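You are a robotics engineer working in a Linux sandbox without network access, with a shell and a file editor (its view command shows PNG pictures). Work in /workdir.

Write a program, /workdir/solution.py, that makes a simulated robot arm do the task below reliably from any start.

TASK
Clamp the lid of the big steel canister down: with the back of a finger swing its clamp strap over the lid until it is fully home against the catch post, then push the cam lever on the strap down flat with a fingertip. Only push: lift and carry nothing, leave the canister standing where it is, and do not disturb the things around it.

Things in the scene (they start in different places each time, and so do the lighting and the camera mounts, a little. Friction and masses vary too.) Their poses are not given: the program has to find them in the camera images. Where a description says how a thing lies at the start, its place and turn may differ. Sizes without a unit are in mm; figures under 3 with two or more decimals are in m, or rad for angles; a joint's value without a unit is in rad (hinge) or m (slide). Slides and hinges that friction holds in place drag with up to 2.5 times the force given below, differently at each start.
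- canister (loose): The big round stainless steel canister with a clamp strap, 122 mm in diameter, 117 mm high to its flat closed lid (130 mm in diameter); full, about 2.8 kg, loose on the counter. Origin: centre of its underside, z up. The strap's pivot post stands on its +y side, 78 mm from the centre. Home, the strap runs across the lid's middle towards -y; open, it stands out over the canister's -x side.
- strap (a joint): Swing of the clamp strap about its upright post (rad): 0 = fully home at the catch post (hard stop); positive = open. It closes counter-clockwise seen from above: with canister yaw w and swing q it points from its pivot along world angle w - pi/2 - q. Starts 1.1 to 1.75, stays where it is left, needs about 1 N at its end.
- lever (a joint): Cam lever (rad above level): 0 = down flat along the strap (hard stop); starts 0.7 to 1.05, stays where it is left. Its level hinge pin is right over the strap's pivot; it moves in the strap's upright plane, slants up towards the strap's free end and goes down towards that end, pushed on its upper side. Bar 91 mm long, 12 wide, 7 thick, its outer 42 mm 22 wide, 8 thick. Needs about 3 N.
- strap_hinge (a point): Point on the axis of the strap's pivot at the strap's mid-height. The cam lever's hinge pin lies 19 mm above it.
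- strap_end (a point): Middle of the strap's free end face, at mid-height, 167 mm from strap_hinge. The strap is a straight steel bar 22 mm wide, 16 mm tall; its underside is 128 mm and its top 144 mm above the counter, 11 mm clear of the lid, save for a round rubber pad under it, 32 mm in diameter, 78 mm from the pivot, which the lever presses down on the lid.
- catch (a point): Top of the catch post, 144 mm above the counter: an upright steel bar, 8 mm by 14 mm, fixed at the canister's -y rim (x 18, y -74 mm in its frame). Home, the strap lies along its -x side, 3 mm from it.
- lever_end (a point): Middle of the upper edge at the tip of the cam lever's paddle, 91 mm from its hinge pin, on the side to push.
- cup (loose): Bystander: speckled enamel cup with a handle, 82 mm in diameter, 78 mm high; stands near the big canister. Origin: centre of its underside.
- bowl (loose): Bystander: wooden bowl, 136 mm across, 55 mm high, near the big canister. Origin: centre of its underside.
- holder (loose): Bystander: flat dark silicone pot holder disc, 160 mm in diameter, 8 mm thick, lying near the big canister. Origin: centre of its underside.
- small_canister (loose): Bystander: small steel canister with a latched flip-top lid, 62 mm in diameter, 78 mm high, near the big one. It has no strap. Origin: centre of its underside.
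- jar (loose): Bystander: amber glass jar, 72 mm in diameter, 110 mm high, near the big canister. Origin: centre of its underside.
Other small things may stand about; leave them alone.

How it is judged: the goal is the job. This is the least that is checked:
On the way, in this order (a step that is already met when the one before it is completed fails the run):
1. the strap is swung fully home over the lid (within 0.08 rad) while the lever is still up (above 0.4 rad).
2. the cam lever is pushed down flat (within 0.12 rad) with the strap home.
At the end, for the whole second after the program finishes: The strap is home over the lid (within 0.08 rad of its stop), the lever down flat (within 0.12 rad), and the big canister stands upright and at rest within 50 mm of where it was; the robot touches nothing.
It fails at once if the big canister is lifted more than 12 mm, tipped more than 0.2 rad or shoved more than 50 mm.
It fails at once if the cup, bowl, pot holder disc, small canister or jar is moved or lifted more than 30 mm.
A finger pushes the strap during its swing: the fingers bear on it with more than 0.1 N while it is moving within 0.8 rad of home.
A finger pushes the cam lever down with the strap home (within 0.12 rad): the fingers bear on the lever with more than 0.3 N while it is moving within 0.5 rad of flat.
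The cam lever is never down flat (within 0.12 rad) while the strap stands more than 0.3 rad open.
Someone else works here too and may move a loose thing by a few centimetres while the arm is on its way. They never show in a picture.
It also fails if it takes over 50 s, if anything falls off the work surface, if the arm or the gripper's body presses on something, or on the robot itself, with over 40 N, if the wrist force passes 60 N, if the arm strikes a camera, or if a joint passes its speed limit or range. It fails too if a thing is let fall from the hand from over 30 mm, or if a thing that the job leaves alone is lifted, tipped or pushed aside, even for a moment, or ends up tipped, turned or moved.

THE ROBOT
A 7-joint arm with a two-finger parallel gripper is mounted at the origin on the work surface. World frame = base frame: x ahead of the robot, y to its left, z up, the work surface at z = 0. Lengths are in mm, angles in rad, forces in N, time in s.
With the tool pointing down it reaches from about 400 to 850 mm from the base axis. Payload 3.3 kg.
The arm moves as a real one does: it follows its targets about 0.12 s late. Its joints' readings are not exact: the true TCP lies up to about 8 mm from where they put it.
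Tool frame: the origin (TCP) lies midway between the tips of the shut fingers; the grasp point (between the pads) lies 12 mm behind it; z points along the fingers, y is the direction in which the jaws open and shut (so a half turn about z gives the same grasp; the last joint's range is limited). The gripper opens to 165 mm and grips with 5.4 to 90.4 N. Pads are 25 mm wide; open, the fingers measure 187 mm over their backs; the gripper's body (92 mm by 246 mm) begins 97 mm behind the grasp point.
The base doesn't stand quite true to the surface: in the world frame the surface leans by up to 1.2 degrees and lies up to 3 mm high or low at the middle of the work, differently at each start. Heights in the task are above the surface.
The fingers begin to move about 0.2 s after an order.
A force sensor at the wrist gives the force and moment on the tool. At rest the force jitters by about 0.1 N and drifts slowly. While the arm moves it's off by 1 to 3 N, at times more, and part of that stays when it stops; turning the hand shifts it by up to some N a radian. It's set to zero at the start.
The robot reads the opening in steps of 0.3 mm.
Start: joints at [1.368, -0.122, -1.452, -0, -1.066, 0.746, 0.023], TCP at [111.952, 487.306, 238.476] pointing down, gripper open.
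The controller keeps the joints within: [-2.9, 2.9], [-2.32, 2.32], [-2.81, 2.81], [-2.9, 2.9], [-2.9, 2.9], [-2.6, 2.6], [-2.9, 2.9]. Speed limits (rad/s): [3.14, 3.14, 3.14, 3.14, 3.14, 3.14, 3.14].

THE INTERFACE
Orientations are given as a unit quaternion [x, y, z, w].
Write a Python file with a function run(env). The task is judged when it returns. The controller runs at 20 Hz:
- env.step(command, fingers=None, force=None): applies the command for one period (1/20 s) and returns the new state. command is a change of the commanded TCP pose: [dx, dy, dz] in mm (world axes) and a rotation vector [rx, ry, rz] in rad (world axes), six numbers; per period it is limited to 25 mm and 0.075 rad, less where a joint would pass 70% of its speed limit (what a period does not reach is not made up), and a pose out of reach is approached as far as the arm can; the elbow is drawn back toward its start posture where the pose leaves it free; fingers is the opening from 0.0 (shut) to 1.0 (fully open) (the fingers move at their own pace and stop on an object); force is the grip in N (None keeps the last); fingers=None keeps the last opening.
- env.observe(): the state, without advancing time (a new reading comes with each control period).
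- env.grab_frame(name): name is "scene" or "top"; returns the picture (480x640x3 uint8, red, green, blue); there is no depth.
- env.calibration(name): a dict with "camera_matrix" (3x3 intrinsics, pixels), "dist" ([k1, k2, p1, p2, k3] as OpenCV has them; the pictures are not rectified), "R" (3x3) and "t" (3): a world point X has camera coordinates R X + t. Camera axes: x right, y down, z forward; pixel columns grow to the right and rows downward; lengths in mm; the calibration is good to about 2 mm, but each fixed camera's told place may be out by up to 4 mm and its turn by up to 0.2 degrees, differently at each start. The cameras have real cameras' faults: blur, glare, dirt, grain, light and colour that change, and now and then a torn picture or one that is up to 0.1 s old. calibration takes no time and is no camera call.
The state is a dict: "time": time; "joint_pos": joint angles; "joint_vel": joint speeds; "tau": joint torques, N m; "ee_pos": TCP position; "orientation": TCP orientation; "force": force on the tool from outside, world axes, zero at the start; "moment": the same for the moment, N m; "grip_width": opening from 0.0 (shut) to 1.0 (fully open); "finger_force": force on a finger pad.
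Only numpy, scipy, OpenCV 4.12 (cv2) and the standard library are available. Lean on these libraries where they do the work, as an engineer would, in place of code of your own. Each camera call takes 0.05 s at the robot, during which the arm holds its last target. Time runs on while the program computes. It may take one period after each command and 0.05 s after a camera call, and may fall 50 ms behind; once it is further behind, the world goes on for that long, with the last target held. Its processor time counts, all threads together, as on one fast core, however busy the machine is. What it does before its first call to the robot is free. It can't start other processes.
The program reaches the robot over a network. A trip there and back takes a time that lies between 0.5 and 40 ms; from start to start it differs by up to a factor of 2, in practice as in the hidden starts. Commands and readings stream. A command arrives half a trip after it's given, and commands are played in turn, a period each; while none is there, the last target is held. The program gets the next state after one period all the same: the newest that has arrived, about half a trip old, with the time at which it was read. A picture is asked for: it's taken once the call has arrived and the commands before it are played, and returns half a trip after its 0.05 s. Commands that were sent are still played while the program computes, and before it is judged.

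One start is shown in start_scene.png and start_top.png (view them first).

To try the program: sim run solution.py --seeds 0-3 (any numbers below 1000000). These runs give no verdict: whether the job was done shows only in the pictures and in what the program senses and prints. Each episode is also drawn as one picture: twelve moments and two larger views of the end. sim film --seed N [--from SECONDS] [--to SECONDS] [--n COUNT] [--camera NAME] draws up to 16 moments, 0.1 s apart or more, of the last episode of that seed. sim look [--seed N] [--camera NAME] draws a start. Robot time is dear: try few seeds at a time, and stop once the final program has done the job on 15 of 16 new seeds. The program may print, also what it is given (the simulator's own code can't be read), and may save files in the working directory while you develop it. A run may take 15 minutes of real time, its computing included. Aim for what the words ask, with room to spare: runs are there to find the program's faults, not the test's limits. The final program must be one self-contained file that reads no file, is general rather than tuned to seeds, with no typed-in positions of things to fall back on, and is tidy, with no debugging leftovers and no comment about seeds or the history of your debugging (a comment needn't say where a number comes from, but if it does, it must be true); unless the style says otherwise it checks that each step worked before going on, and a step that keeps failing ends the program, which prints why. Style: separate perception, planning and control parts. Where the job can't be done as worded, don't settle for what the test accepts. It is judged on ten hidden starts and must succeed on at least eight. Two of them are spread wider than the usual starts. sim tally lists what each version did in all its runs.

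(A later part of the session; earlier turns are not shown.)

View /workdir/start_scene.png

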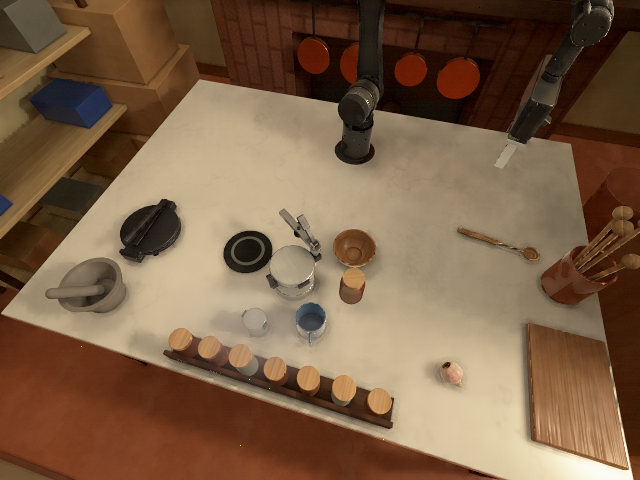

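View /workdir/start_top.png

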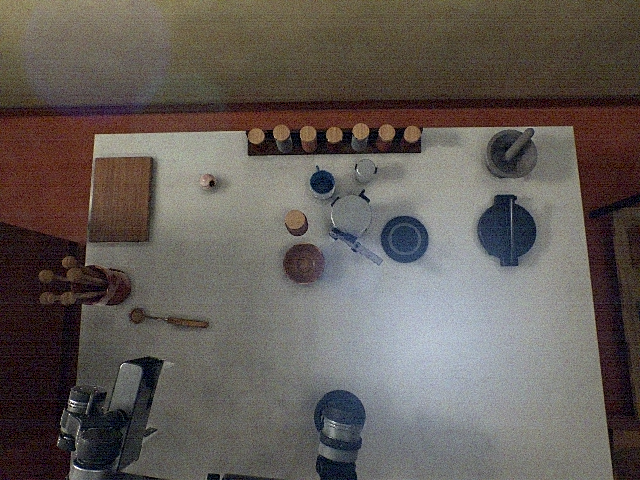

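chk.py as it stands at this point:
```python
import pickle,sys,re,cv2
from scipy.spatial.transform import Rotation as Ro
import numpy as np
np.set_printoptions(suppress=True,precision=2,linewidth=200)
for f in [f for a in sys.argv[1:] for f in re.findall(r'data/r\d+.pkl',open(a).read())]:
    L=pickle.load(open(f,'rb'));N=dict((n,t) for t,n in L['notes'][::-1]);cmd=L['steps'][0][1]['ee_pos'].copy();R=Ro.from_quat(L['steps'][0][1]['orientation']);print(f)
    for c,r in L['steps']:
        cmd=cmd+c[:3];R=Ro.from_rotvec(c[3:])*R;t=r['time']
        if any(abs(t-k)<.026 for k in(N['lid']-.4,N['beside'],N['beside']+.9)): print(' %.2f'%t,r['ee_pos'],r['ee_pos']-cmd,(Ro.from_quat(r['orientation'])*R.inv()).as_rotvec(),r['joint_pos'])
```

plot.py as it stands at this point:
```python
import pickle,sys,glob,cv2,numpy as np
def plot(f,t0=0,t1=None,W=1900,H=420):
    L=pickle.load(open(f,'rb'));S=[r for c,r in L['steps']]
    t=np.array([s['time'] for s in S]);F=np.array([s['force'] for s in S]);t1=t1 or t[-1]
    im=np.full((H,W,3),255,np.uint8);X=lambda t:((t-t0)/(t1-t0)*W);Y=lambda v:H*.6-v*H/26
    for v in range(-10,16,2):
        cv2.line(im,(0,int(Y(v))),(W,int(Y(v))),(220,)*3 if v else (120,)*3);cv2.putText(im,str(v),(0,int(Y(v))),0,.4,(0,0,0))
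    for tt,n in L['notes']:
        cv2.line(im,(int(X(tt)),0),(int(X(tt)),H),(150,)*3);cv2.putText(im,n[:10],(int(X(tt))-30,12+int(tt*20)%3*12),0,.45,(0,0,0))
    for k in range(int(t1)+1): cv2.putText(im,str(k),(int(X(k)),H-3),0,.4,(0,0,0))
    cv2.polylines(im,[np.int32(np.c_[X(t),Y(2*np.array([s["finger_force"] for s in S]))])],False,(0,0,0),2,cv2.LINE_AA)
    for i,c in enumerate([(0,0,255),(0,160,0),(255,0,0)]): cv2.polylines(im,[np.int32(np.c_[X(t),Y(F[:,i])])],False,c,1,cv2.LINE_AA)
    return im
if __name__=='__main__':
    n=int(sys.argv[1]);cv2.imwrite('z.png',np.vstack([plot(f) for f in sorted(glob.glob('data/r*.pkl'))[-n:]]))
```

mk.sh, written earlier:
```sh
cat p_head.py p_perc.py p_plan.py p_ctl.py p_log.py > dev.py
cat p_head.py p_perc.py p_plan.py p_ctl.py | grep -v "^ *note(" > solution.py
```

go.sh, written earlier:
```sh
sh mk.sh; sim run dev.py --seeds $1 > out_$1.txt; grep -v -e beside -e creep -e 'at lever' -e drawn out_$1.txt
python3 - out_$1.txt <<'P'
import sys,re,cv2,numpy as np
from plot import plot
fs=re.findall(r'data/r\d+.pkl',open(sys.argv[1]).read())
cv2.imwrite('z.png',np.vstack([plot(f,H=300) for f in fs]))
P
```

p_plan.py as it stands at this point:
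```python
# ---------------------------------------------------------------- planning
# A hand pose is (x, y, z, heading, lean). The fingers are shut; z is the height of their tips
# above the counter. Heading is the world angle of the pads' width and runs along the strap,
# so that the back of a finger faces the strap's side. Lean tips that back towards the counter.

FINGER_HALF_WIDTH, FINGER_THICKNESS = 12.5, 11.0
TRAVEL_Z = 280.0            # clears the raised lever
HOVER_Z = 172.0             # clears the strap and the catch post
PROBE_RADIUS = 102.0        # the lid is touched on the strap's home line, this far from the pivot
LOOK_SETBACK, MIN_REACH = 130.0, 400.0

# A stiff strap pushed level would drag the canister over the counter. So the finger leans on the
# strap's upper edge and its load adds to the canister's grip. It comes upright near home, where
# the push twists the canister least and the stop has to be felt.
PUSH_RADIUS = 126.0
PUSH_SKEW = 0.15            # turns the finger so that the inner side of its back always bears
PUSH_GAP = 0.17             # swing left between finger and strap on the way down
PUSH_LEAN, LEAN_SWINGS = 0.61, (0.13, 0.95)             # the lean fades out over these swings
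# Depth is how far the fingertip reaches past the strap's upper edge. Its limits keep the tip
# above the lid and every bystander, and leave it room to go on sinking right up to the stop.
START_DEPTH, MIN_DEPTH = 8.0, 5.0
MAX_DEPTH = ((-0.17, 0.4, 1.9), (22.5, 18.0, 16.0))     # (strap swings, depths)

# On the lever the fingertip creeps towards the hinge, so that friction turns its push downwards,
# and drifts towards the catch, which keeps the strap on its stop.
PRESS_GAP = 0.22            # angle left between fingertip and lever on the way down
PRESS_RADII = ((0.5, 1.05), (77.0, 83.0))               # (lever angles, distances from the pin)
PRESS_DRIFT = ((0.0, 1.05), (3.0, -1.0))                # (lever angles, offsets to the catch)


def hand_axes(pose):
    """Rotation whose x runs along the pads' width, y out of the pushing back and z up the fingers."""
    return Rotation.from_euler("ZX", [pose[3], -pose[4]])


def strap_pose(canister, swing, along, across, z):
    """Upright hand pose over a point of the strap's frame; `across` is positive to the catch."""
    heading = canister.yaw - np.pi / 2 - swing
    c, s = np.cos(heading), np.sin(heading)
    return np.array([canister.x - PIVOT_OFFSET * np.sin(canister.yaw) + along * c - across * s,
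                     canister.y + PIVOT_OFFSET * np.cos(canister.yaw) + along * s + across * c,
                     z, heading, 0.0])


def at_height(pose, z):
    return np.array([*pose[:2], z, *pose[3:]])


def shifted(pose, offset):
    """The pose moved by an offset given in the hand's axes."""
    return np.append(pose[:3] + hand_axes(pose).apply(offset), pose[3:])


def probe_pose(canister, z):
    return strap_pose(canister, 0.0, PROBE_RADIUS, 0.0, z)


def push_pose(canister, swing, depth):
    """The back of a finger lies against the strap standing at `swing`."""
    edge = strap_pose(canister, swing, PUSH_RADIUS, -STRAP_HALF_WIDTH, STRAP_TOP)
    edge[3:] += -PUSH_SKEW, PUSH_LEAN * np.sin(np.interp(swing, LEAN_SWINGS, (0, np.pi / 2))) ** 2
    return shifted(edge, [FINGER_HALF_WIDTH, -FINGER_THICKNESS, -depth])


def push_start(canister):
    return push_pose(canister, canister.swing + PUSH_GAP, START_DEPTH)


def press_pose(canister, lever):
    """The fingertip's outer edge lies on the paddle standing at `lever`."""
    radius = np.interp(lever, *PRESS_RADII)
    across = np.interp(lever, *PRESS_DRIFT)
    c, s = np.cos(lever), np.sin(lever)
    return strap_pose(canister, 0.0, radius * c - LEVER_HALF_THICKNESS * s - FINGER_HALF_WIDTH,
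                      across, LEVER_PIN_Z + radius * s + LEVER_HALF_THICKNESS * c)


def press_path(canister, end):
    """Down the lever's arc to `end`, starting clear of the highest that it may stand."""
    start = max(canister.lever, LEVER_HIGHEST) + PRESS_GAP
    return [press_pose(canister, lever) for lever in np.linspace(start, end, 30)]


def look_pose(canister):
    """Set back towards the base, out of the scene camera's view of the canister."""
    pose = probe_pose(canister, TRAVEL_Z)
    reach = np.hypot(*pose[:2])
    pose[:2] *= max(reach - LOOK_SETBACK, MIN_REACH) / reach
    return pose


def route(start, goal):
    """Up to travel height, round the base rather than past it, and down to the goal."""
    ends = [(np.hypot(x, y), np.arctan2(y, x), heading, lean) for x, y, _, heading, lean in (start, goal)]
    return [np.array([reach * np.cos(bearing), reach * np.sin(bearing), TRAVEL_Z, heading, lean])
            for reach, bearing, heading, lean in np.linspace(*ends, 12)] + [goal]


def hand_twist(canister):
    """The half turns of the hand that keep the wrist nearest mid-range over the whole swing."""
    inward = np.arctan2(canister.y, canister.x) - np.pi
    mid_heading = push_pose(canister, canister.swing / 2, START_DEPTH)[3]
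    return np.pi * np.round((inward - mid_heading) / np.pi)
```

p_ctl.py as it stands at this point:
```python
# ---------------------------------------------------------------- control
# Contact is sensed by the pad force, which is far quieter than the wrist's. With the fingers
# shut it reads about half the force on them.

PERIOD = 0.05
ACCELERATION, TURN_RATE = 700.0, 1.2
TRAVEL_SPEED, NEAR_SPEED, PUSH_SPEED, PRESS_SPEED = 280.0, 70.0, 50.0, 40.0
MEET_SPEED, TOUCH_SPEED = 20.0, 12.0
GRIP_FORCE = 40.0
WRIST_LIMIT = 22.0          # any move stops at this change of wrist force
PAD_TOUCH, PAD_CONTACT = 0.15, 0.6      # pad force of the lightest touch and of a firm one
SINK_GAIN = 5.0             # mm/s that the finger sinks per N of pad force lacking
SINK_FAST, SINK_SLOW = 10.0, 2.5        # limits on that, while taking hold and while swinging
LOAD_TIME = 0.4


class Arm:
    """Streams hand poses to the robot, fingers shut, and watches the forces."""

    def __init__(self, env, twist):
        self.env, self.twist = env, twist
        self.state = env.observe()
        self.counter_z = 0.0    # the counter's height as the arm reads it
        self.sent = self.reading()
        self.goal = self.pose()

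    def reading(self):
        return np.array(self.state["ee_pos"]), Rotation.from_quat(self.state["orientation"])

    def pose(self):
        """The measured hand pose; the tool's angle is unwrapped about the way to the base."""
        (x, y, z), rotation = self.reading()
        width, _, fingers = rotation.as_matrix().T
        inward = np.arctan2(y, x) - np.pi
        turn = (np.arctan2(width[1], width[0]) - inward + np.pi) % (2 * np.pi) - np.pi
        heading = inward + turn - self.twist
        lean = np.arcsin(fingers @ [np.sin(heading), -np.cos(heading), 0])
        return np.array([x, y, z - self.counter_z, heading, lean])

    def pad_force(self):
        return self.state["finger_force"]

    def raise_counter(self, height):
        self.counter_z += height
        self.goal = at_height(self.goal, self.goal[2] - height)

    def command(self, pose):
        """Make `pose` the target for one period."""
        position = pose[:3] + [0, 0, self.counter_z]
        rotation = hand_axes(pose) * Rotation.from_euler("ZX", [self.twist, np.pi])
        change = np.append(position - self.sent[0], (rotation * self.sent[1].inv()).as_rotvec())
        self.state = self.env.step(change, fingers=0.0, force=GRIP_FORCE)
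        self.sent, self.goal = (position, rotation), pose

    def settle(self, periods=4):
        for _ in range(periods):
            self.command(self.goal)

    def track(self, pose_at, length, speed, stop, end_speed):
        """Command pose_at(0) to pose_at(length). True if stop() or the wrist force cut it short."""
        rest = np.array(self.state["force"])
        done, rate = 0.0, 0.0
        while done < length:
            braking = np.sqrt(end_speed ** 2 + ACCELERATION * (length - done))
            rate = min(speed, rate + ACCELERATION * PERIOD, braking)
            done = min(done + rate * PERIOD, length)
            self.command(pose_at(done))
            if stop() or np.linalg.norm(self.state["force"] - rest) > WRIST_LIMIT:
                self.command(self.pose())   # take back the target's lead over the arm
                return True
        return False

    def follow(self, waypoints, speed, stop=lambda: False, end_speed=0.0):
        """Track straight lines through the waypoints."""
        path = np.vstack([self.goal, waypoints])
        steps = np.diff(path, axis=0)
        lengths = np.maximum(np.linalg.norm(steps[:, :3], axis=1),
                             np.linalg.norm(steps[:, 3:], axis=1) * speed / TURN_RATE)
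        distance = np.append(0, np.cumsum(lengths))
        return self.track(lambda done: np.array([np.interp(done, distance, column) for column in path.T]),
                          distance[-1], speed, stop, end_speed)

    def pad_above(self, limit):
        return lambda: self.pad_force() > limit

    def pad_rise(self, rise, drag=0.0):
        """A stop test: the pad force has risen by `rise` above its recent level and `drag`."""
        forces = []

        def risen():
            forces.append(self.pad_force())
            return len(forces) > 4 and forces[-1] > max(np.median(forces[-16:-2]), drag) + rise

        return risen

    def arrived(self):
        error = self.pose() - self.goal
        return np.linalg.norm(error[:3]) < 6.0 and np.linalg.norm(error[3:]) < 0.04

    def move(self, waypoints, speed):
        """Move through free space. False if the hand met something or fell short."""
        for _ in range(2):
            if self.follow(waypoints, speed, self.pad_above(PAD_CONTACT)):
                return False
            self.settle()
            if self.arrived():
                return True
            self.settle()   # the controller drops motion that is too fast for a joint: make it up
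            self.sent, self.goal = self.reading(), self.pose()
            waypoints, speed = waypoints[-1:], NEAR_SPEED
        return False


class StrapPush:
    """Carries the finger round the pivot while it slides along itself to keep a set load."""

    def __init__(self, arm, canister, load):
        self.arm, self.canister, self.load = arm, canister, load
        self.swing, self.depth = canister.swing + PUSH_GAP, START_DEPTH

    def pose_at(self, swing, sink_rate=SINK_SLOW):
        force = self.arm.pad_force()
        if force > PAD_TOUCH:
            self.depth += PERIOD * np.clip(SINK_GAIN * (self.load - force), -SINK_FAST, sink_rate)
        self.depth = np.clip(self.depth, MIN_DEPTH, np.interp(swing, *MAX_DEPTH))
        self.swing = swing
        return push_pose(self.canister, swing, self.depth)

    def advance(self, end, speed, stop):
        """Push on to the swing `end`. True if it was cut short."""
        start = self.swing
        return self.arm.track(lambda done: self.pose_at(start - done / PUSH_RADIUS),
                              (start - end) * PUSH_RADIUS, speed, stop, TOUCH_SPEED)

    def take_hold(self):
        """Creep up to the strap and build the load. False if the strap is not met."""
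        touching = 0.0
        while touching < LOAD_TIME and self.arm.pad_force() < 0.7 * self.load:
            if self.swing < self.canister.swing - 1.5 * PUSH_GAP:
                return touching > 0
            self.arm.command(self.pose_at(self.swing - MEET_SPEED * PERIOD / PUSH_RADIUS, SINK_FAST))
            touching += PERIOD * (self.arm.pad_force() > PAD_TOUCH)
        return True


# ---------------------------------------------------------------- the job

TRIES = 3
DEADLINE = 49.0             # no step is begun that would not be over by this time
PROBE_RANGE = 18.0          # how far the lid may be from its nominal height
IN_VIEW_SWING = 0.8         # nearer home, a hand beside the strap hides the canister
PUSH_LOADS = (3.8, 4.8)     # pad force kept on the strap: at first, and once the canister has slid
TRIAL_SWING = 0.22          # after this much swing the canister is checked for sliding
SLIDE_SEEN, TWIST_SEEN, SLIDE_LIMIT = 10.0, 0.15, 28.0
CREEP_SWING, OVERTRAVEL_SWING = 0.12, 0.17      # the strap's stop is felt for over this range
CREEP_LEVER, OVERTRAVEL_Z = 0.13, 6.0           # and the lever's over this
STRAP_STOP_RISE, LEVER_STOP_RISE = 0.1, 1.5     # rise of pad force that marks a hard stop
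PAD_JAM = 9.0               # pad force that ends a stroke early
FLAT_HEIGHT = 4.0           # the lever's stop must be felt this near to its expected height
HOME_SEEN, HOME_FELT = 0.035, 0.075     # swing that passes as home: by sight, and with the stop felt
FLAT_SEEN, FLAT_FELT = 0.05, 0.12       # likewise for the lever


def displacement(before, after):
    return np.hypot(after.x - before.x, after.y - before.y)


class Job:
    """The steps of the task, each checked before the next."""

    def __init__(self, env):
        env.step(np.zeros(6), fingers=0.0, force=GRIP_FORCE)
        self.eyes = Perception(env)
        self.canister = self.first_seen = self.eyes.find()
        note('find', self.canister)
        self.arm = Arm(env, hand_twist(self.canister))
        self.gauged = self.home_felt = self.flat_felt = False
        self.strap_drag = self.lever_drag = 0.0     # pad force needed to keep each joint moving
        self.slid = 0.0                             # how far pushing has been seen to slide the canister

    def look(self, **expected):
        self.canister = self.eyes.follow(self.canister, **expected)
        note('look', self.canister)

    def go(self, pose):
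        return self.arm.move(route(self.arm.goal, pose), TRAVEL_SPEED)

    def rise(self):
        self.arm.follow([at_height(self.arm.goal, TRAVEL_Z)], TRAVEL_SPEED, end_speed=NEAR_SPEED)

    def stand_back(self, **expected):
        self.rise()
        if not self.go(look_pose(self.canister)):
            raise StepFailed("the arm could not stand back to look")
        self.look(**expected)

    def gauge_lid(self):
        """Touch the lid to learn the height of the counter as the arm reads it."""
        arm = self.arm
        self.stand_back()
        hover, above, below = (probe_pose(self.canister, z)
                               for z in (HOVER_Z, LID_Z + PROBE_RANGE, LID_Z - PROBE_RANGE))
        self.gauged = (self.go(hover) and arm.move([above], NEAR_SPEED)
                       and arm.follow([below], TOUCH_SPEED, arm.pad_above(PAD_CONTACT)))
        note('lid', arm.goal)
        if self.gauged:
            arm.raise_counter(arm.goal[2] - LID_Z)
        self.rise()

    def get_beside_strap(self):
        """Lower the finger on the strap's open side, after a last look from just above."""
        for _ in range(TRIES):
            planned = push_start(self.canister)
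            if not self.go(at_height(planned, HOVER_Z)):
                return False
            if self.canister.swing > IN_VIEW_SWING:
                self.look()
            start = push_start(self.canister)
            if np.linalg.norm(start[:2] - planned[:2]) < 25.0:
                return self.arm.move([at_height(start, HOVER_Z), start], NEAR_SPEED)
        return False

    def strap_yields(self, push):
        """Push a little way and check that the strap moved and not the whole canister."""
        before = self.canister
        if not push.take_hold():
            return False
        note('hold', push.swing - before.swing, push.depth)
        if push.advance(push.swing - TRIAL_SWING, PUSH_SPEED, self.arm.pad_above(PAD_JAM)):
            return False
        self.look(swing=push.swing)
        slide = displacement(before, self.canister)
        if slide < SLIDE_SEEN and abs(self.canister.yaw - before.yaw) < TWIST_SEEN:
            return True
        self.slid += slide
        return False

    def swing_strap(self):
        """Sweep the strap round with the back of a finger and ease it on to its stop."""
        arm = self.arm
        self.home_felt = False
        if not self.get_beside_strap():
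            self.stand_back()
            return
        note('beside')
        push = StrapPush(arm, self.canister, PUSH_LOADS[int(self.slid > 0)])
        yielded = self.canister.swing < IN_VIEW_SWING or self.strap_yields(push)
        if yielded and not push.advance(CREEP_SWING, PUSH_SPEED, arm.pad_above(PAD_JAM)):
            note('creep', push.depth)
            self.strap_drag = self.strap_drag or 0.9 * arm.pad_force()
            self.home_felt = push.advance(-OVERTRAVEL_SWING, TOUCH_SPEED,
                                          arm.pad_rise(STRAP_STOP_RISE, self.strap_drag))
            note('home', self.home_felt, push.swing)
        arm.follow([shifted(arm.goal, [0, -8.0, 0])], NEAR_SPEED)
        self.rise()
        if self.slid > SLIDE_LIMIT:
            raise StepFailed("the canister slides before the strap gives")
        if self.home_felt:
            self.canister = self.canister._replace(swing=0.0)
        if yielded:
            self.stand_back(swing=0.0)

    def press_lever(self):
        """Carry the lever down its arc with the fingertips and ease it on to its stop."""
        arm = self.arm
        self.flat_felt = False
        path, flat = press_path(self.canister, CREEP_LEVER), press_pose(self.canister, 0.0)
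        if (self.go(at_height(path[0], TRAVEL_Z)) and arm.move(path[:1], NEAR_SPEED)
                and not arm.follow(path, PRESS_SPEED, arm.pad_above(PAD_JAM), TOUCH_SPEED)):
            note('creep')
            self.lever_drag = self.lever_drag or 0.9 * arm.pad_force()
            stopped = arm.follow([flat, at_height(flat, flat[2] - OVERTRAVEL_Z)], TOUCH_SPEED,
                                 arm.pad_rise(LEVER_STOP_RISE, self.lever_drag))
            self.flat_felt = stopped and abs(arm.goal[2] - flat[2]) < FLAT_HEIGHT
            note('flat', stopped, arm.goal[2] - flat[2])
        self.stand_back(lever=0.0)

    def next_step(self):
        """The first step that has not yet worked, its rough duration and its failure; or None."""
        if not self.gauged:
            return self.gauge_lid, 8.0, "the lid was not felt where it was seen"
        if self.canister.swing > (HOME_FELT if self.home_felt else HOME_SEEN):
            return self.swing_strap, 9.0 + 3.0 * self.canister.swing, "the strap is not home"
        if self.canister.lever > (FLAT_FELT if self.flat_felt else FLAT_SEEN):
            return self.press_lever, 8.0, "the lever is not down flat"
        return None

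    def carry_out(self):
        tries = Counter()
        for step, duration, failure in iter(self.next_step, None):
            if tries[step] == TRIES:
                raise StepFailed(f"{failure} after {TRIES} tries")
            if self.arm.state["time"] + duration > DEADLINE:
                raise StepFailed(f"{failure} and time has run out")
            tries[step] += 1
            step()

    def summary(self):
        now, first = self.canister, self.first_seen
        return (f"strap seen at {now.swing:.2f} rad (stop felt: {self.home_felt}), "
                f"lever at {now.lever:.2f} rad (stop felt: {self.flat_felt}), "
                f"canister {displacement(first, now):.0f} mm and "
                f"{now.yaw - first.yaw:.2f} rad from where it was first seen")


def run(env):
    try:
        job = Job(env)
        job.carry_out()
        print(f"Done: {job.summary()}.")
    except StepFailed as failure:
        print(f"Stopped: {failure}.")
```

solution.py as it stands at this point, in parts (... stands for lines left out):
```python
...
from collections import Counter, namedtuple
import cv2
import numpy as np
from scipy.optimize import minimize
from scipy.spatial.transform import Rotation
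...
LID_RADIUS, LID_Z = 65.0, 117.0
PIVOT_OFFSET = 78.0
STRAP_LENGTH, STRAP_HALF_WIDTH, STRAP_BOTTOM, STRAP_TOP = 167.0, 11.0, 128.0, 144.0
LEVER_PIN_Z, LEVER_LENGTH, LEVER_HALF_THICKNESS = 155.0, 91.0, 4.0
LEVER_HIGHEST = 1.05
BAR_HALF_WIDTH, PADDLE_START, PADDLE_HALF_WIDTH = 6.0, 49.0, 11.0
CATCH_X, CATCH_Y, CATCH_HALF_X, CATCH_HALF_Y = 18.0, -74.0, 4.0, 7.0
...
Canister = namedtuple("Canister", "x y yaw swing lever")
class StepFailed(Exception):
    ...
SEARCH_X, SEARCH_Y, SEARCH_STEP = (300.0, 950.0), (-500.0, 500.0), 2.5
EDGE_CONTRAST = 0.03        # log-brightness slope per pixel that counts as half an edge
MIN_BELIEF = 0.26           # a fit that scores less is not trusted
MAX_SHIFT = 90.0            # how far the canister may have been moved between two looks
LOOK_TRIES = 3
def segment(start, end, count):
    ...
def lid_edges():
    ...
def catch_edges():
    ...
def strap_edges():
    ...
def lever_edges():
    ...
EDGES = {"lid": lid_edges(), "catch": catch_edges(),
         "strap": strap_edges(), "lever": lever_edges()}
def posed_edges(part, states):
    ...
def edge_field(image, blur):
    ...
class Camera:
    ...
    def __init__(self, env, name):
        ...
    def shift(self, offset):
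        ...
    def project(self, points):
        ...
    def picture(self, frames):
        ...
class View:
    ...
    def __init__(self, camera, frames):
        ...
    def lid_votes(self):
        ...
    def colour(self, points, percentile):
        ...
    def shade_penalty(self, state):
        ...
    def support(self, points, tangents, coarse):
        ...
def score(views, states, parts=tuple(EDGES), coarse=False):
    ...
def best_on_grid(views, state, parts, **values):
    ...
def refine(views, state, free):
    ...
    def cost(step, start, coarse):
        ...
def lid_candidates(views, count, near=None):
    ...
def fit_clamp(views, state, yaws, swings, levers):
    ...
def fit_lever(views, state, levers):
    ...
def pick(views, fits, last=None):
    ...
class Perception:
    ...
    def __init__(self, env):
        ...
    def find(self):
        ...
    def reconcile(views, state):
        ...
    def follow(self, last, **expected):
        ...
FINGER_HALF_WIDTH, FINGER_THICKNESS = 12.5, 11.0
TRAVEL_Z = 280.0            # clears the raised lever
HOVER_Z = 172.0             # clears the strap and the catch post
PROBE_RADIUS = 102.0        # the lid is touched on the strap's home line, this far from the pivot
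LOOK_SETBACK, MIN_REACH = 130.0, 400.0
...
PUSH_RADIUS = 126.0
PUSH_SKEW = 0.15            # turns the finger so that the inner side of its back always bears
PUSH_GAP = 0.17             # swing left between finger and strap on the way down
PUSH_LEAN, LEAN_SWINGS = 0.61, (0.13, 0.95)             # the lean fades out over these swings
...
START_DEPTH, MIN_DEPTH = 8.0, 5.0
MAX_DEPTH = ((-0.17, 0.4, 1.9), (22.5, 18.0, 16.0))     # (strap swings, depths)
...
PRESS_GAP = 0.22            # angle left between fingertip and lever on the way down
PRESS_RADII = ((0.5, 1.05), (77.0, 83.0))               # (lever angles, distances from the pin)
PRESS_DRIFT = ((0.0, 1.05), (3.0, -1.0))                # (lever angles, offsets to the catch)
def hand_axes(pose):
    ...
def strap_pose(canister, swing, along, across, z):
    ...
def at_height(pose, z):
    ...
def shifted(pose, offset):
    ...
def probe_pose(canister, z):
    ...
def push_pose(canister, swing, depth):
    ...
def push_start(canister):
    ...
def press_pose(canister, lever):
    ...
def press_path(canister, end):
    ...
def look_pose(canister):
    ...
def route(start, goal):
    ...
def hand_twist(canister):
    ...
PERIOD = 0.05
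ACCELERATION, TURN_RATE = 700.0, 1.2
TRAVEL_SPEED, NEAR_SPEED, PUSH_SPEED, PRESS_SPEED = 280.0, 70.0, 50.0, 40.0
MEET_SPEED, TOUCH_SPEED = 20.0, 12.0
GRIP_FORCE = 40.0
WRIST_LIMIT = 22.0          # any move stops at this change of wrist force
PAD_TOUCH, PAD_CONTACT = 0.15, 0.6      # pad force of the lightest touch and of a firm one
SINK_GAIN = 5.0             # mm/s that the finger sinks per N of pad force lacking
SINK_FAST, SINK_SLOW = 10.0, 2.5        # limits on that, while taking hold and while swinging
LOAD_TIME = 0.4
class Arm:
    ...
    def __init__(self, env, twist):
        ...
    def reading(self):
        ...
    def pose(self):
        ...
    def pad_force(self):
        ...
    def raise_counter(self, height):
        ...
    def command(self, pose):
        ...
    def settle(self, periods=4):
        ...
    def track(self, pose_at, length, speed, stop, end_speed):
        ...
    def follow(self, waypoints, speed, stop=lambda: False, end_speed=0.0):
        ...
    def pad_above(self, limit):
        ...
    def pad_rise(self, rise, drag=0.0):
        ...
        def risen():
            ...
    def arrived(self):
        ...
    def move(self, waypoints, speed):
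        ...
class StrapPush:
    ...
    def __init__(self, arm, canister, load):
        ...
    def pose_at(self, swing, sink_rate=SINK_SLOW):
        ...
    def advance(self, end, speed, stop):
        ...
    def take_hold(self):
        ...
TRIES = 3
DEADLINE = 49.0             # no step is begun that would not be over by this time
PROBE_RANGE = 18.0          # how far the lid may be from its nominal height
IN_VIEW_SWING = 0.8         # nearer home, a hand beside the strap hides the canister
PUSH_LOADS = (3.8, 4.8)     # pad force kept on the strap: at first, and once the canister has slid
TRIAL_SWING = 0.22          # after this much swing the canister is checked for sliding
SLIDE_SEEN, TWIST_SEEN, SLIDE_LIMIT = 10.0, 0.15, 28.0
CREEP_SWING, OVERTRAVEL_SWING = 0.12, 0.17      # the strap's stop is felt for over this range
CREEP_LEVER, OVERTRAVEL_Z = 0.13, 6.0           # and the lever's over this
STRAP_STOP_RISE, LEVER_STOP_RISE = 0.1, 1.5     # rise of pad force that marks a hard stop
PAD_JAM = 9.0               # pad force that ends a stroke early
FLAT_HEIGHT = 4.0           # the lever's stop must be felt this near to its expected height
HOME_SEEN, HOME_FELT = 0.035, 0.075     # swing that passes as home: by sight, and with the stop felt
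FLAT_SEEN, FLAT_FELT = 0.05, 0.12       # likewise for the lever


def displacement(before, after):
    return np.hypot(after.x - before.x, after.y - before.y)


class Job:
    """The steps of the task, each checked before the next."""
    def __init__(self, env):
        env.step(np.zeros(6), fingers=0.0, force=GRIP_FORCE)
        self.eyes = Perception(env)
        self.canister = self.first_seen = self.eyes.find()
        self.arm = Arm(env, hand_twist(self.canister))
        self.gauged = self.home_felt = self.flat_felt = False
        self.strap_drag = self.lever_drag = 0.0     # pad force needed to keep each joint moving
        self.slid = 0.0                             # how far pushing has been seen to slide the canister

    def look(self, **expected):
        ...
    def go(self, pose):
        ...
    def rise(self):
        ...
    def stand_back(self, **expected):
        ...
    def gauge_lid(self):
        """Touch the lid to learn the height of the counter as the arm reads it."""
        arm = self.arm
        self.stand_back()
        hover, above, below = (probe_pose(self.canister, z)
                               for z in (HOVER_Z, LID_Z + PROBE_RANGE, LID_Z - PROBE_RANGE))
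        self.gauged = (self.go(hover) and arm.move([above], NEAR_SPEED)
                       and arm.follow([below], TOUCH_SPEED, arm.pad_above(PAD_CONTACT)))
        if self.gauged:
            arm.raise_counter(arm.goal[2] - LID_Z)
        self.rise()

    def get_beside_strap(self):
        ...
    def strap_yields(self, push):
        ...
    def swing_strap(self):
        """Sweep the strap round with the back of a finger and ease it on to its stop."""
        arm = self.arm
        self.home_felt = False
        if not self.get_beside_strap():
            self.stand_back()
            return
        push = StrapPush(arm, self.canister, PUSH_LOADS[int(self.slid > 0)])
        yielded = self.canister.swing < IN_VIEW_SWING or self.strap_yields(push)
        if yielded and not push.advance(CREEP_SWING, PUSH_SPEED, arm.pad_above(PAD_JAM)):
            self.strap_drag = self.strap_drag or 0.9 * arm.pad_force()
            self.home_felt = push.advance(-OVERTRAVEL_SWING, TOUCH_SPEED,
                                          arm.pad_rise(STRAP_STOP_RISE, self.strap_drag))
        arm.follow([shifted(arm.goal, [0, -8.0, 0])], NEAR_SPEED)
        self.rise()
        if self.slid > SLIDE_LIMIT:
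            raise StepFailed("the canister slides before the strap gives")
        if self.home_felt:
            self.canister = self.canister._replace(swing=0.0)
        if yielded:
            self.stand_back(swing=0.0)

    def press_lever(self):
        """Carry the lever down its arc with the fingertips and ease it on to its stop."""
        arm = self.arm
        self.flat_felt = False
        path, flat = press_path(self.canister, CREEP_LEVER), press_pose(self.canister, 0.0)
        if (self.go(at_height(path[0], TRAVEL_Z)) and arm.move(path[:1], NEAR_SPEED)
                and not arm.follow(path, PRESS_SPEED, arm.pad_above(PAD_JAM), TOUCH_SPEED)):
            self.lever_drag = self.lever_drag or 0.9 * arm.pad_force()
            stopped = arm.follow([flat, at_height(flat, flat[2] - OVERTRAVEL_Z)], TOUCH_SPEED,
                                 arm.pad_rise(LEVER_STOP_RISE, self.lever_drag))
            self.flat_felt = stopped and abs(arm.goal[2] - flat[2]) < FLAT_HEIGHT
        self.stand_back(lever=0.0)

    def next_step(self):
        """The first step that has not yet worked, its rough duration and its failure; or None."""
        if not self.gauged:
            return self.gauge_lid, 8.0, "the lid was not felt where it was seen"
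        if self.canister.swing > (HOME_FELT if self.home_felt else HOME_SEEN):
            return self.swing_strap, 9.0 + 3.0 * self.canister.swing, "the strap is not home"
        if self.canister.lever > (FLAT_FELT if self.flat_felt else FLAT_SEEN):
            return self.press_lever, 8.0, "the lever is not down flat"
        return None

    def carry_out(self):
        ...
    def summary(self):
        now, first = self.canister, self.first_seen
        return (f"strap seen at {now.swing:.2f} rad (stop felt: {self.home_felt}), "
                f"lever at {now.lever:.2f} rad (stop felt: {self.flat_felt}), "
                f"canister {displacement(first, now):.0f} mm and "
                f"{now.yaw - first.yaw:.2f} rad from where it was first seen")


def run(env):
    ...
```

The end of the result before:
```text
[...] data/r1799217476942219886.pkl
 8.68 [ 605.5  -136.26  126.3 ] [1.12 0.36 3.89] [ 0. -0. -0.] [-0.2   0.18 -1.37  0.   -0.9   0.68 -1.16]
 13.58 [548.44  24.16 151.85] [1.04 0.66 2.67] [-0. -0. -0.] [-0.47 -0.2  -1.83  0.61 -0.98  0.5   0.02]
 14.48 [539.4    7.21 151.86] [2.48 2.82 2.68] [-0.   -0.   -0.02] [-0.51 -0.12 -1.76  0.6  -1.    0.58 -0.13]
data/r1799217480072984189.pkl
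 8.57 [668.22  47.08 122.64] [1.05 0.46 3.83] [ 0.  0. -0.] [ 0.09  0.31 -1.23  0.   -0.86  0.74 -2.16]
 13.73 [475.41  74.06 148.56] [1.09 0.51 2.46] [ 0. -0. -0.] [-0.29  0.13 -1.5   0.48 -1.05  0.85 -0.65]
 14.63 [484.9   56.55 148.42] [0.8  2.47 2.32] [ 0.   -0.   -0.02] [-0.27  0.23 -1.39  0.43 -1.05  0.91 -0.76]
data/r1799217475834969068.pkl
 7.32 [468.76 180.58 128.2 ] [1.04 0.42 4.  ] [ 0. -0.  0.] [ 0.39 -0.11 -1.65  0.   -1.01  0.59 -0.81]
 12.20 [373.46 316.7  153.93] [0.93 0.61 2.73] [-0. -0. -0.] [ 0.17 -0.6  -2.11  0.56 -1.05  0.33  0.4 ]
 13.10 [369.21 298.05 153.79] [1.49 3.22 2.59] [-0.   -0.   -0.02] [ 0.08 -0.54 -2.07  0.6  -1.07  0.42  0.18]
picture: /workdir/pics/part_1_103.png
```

```bash
cd /workdir; python3 - <<'E'
s=open('p_plan.py').read()
a=s.index('def push_pose');b=s.index('def press_pose')
s=s[:a]+'''def push_pose(canister, swing, depth, drop):
    """The back of a finger lies against the strap standing at `swing`.

    `drop` lowers the leaning hand, whose height is less sure than the upright one's.
    """
    leaning = np.sin(np.interp(swing, LEAN_SWINGS, (0, np.pi / 2))) ** 2
    edge = strap_pose(canister, swing, PUSH_RADIUS, -STRAP_HALF_WIDTH, STRAP_TOP - leaning * drop)
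    edge[3:] += -PUSH_SKEW, leaning * PUSH_LEAN
    return shifted(edge, [FINGER_HALF_WIDTH, -FINGER_THICKNESS, -depth])


def push_start(canister, drop):
    return push_pose(canister, canister.swing + PUSH_GAP, START_DEPTH, drop)


'''+s[b:]
s=s.replace("mid_heading = push_pose(canister, canister.swing / 2, START_DEPTH)[3]","mid_heading = canister.yaw - np.pi / 2 - canister.swing / 2 - PUSH_SKEW")
s=s.replace("= 8.0, 5.0","= 9.0, 6.0").replace("(22.5, 18.0, 16.0)","(21.5, 17.5, 16.0)")
open('p_plan.py','w').write(s)
s=open('p_ctl.py').read()
s=s.replace('''canister, load):
        self.arm, self.canister, self.load = arm, canister, load''','''canister, load, drop):
        self.arm, self.canister, self.load, self.drop = arm, canister, load, drop''')
s=s.replace("swing, self.depth)","swing, self.depth, self.drop)").replace("push_start(self.canister)","push_start(self.canister, self.drop)")
s=s.replace("PUSH_LOADS[int(self.slid > 0)])","PUSH_LOADS[int(self.slid > 0)], self.drop)")
s=s.replace('''        if not push.take_hold():
''','''        if not push.take_hold():
            self.drop = PUSH_DROPS[1]
''')
s=s.replace("TRIAL_SWING = ","PUSH_DROPS = (2.5, 9.0)     # lowering of the leaning hand: at first, and once it has missed the strap\nTRIAL_SWING = ")
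s=s.replace("        self.slid = 0.0 ","        self.drop = PUSH_DROPS[0]\n        self.slid = 0.0 ")
s=s.replace('''        self.sent = self.reading()
        self.goal = self.pose()
''','''        self.sent, self.goal = self.reading(), self.pose()
''')
s=s.replace('''    def track(''','''    def resync(self):
        """Let the arm come to rest and count further commands from where it really is."""
        self.settle()
        self.sent, self.goal = self.reading(), self.pose()

    def track(''')
s=s.replace('''            self.settle()   # the controller drops motion that is too fast for a joint: make it up
            self.sent, self.goal = self.reading(), self.pose()
''','''            self.resync()   # the controller drops motion that is too fast for a joint: make it up
''')
s=s.replace('''        self.stand_back()
        hover,''','''        self.stand_back()
        arm.resync()
        hover,''')
open('p_ctl.py','w').write(s)
E
sh go.sh 103,1,102; python3 chk.py out_103,1,102.txt; cp z.png z1.png; (cat dev.py; echo 'PUSH_DROPS=(12.,12.)') > dev_a.py; sim run dev_a.py --seeds 0 | tee out_a.txt; python3 plot.py 1; python3 -c "
import cv2,numpy as np;cv2.imwrite('z.png',np.vstack([cv2.imread('z1.png'),cv2.imread('z.png')]))"
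```

View /workdir/z.png

```text
seed 103: ran (32.17 s, 1.64 s of it while the program computed)
  peaks (forces smoothed over 0.04 s; joint_speed as a share of its limit): {'wrist_N': 12.62, 'joint_speed': 0.34}
    0.94 find [ 614.87 -132.92    0.68    1.27    0.81]
    5.40 look [ 615.4  -132.35    0.7     1.28    0.81]
    9.40 lid [ 630.47 -152.11  119.88   -0.88    0.  ]
    13.26 look [ 615.66 -132.55    0.68    1.26    0.81]
    15.96 hold -0.1395238095238085 12.267761087894904
    16.98 look [ 617.44 -133.3     0.78    1.12    0.81]
    19.02 creep 17.40683839366162
    20.73 home True -0.03714285714285717
    23.50 look [ 617.99 -132.96    0.78    0.05    0.81]
    27.60 creep
    28.65 flat True -0.465246544824538
    30.88 look [ 617.36 -132.33    0.79    0.05   -0.06]
    Done: strap seen at 0.05 rad (stop felt: True), lever at -0.06 rad (stop felt: True), canister 3 mm and 0.11 rad from where it was first seen.
    data/r1799217719330578259.pkl
seed 1: ran (32.4 s, 1.57 s of it while the program computed)
  peaks (forces smoothed over 0.04 s; joint_speed as a share of its limit): {'wrist_N': 13.12, 'joint_speed': 0.39}
    1.01 find [650.47  64.78   0.65   1.47   0.9 ]
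    4.88 look [652.09  65.28   0.68   1.5    0.9 ]
    8.93 lid [667.21  46.51 119.37  -0.89   0.  ]
    12.94 look [651.94  65.19   0.68   1.5    0.9 ]
    15.54 hold -0.12365079365079268 12.560033385405209
    16.56 look [652.68  64.59   0.76   1.3    0.9 ]
    19.21 creep 19.252758956773118
    20.96 home True -0.041904761904761834
    23.63 look [654.13  66.12   0.71   0.01   0.9 ]
    27.88 creep
    28.88 flat True 0.10786924862401293
    31.10 look [652.76  66.33   0.73   0.02  -0.09]
    Done: strap seen at 0.02 rad (stop felt: True), lever at -0.09 rad (stop felt: True), canister 3 mm and 0.08 rad from where it was first seen.
    data/r1799217721692036568.pkl
seed 102: ran (33.49 s, 1.57 s of it while the program computed)
  peaks (forces smoothed over 0.04 s; joint_speed as a share of its limit): {'wrist_N': 10.11, 'joint_speed': 0.41}
    0.87 find [601.12 -24.08  -0.32   1.72   0.8 ]
    4.84 look [602.72 -23.38  -0.27   1.75   0.8 ]
    8.89 lid [596.26 -47.14 118.97  -1.84  -0.  ]
    13.18 look [600.92 -24.32  -0.26   1.77   0.8 ]
    15.18 hold -0.02841269841269778 12.809003041590039
    16.21 look [601.51 -24.62  -0.26   1.54   0.8 ]
    19.81 creep 19.406217940358285
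    21.66 home True -0.0514285714285716
    24.22 look [604.88 -24.96  -0.24   0.03   0.8 ]
    28.72 creep
    29.72 flat True 0.28812462590369137
    32.19 look [604.54 -26.    -0.25   0.02  -0.03]
    Done: strap seen at 0.02 rad (stop felt: True), lever at -0.03 rad (stop felt: True), canister 4 mm and 0.06 rad from where it was first seen.
    data/r1799217721847835659.pkl
3 run
data/r1799217719330578259.pkl
 9.00 [ 630.47 -152.11  123.75] [1.01 0.54 3.98] [-0. -0.  0.] [-0.22  0.26 -1.29 -0.   -0.88  0.71  0.66]
 14.01 [ 453.28 -153.54  143.27] [0.92 0.65 2.59] [0. 0. 0.] [-0.53  0.38 -1.21  0.25 -1.05  1.07  2.02]
 14.91 [ 464.33 -167.05  143.25] [-0.66  2.42  2.57] [-0.    0.   -0.01] [-0.49  0.45 -1.12  0.2  -1.03  1.12  1.92]
data/r1799217721692036568.pkl
 8.53 [667.2   46.51 123.06] [1.05 0.38 3.83] [ 0.  0. -0.] [ 0.09  0.31 -1.24 -0.   -0.86  0.74 -2.16]
 13.69 [474.13  73.76 142.69] [1.11 0.48 2.46] [ 0. -0. -0.] [-0.29  0.14 -1.5   0.47 -1.05  0.85 -0.66]
 14.59 [481.84  57.94 142.72] [0.11 2.46 2.49] [ 0.   -0.   -0.02] [-0.27  0.22 -1.41  0.43 -1.05  0.9  -0.75]
data/r1799217721847835659.pkl
 8.49 [596.26 -47.14 123.14] [ 0.68 -0.37  2.65] [ 0. -0. -0.] [-0.06  0.13 -1.43 -0.   -0.92  0.66 -1.36]
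 13.93 [527.03 153.31 142.51] [0.42 0.39 1.42] [-0.  0.  0.] [-0.12 -0.49 -2.07  0.5  -0.94  0.26  0.57]
 14.82 [515.38 140.36 142.47] [2.2  1.62 1.79] [-0.   -0.   -0.02] [-0.21 -0.45 -2.04  0.57 -0.96  0.34  0.36]
seed 0: ran (32.17 s, 2.04 s of it while the program computed)
  peaks (forces smoothed over 0.04 s; joint_speed as a share of its limit): {'wrist_N': 10.3, 'joint_speed': 0.38}
  printed:
    1.23 find [ 618.49 -116.66   -0.62    1.18    0.91]
    5.72 look [ 618.22 -116.53   -0.61    1.19    0.91]
    9.47 lid [ 604.41 -136.5   122.44   -2.18   -0.  ]
    13.28 look [ 618.16 -116.24   -0.62    1.17    0.91]
    14.18 beside
    15.23 hold 0.0033333333333338544 12.794327941015943
    16.22 look [ 619.27 -116.15   -0.6     0.94    0.91]
    18.37 creep 19.33618288433907
    20.32 home True -0.060952380952381036
    22.78 look [ 619.01 -116.56   -0.59    0.01    0.91]
    27.33 creep
    28.43 flat True 0.16799798049652281
    30.88 look [ 618.36 -117.2    -0.58    0.02    0.  ]
    Done: strap seen at 0.02 rad (stop felt: True), lever at 0.00 rad (stop felt: True), canister 1 mm and 0.04 rad from where it was first seen.
    data/r1799217785278627815.pkl
seed 0 drawn, picture: /workdir/pics/film_53_0.png
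1 run
```

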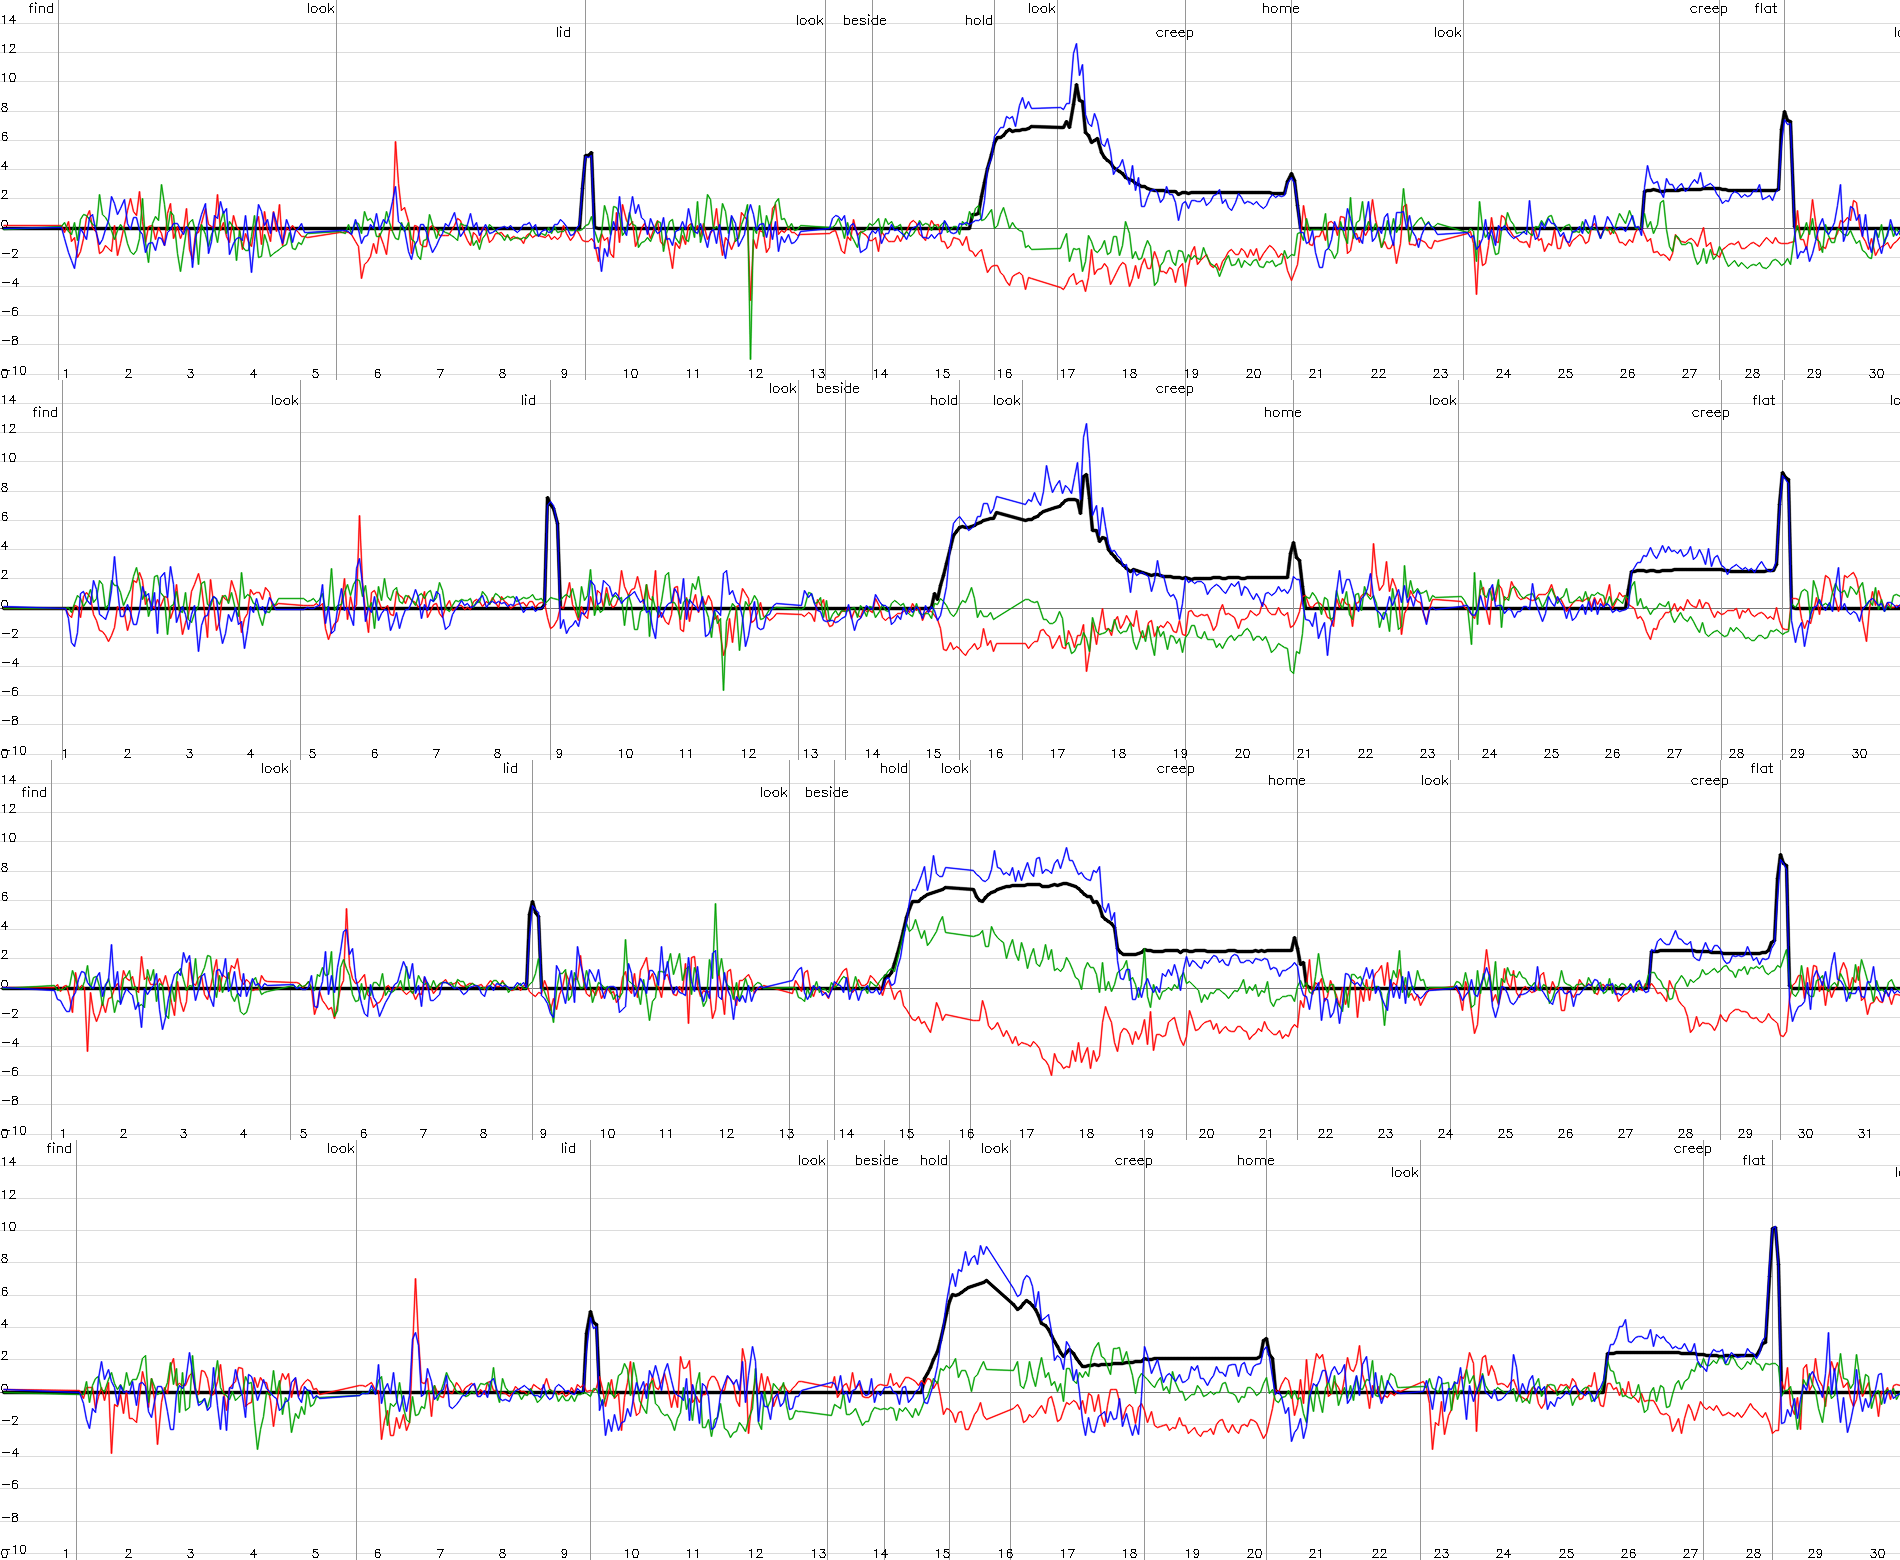

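```bash
cd /workdir; python3 - <<'E'
s=open('p_ctl.py').read()
s=s.replace("PUSH_DROPS = (2.5, 9.0)","PUSH_DROPS = (3.0, 9.0)")
s=s.replace('''            self.strap_drag = self.strap_drag or 0.9 * arm.pad_force()
            self.home_felt = push.advance(-OVERTRAVEL_SWING, TOUCH_SPEED,
                                          arm.pad_rise(STRAP_STOP_RISE, self.strap_drag))
            note('home', self.home_felt, push.swing)
''','''            at_stop = arm.pad_rise(STRAP_STOP_RISE, self.strap_drag)
            self.strap_drag = max(self.strap_drag, arm.pad_force())
            felt = push.advance(-OVERTRAVEL_SWING, TOUCH_SPEED, at_stop)
            note('home', felt, push.swing)
        self.home_felt = min(self.home_felt + 1, 2) if felt else 0
''')
s=s.replace('''        arm = self.arm
        self.home_felt = False
''','''        arm, felt = self.arm, False
''').replace("        if self.home_felt:\n","        if felt:\n")
s=s.replace('''            self.lever_drag = self.lever_drag or 0.9 * arm.pad_force()
            stopped = arm.follow([flat, at_height(flat, flat[2] - OVERTRAVEL_Z)], TOUCH_SPEED,
                                 arm.pad_rise(LEVER_STOP_RISE, self.lever_drag))
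''','''            at_stop = arm.pad_rise(LEVER_STOP_RISE, self.lever_drag)
            self.lever_drag = max(self.lever_drag, arm.pad_force())
            stopped = arm.follow([flat, at_height(flat, flat[2] - OVERTRAVEL_Z)], TOUCH_SPEED, at_stop)
''')
a=s.index('HOME_SEEN, HOME_FELT');b=s.index('def displacement')
s=s[:a]+'''# The pictures give a joint's value to about 0.05 rad, so a stop that was felt counts as well.
HOME_SEEN = (0.035, 0.075, 0.11)        # seen swing that passes, the stop felt 0, 1 or 2 times running
FLAT_SEEN = (0.05, 0.12)                # seen lever angle that passes, the stop not felt or felt


'''+s[b:]
s=s.replace("(HOME_FELT if self.home_felt else HOME_SEEN)","HOME_SEEN[self.home_felt]").replace("(FLAT_FELT if self.flat_felt else FLAT_SEEN)","FLAT_SEEN[int(self.flat_felt)]")
s=s.replace("self.gauged = self.home_felt = self.flat_felt = False","self.gauged, self.home_felt, self.flat_felt = False, 0, False").replace("felt: {self.home_felt}","felt: {self.home_felt > 0}")
s=s.replace("# pad force needed to keep each joint moving","# pad force that moved each joint on an earlier try")
open('p_ctl.py','w').write(s)
E
sh mk.sh; sim run solution.py --seeds 200-207 | tee fin2.txt | grep -v -e printed -e drawn
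```

```text
seed 200: ran (32.39 s, 1.72 s of it while the program computed)
  peaks (forces smoothed over 0.04 s; joint_speed as a share of its limit): {'wrist_N': 11.01, 'joint_speed': 0.48}
    Done: strap seen at 0.07 rad (stop felt: True), lever at -0.06 rad (stop felt: True), canister 1 mm and 0.08 rad from where it was first seen.
seed 201: ran (31.81 s, 1.28 s of it while the program computed)
  peaks (forces smoothed over 0.04 s; joint_speed as a share of its limit): {'wrist_N': 9.9, 'joint_speed': 0.38}
    Done: strap seen at 0.02 rad (stop felt: True), lever at -0.03 rad (stop felt: True), canister 1 mm and 0.08 rad from where it was first seen.
seed 202: ran (31.32 s, 1.38 s of it while the program computed)
  peaks (forces smoothed over 0.04 s; joint_speed as a share of its limit): {'wrist_N': 10.77, 'joint_speed': 0.37}
    Done: strap seen at 0.03 rad (stop felt: True), lever at -0.06 rad (stop felt: True), canister 1 mm and 0.05 rad from where it was first seen.
seed 203: ran (4.06 s, 1.38 s of it while the program computed)
  peaks (forces smoothed over 0.04 s; joint_speed as a share of its limit): {'wrist_N': 0.03, 'joint_speed': 0.0}
    Stopped: the canister was not found in the pictures.
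seed 204: ran (30.28 s, 1.2 s of it while the program computed)
  peaks (forces smoothed over 0.04 s; joint_speed as a share of its limit): {'wrist_N': 9.37, 'joint_speed': 0.49}
    Done: strap seen at 0.01 rad (stop felt: True), lever at -0.06 rad (stop felt: True), canister 0 mm and 0.01 rad from where it was first seen.
seed 205: ran (32.42 s, 1.48 s of it while the program computed)
  peaks (forces smoothed over 0.04 s; joint_speed as a share of its limit): {'wrist_N': 10.97, 'joint_speed': 0.4}
    Done: strap seen at 0.03 rad (stop felt: True), lever at -0.06 rad (stop felt: True), canister 1 mm and 0.00 rad from where it was first seen.
seed 206: ran (31.69 s, 1.26 s of it while the program computed)
  peaks (forces smoothed over 0.04 s; joint_speed as a share of its limit): {'wrist_N': 11.05, 'joint_speed': 0.39}
    Done: strap seen at 0.03 rad (stop felt: True), lever at -0.06 rad (stop felt: True), canister 1 mm and 0.05 rad from where it was first seen.
seed 207: ran (32.91 s, 1.12 s of it while the program computed)
  peaks (forces smoothed over 0.04 s; joint_speed as a share of its limit): {'wrist_N': 10.83, 'joint_speed': 0.4}
    Done: strap seen at 0.04 rad (stop felt: True), lever at -0.03 rad (stop felt: True), canister 2 mm and 0.04 rad from where it was first seen.
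8 run
```

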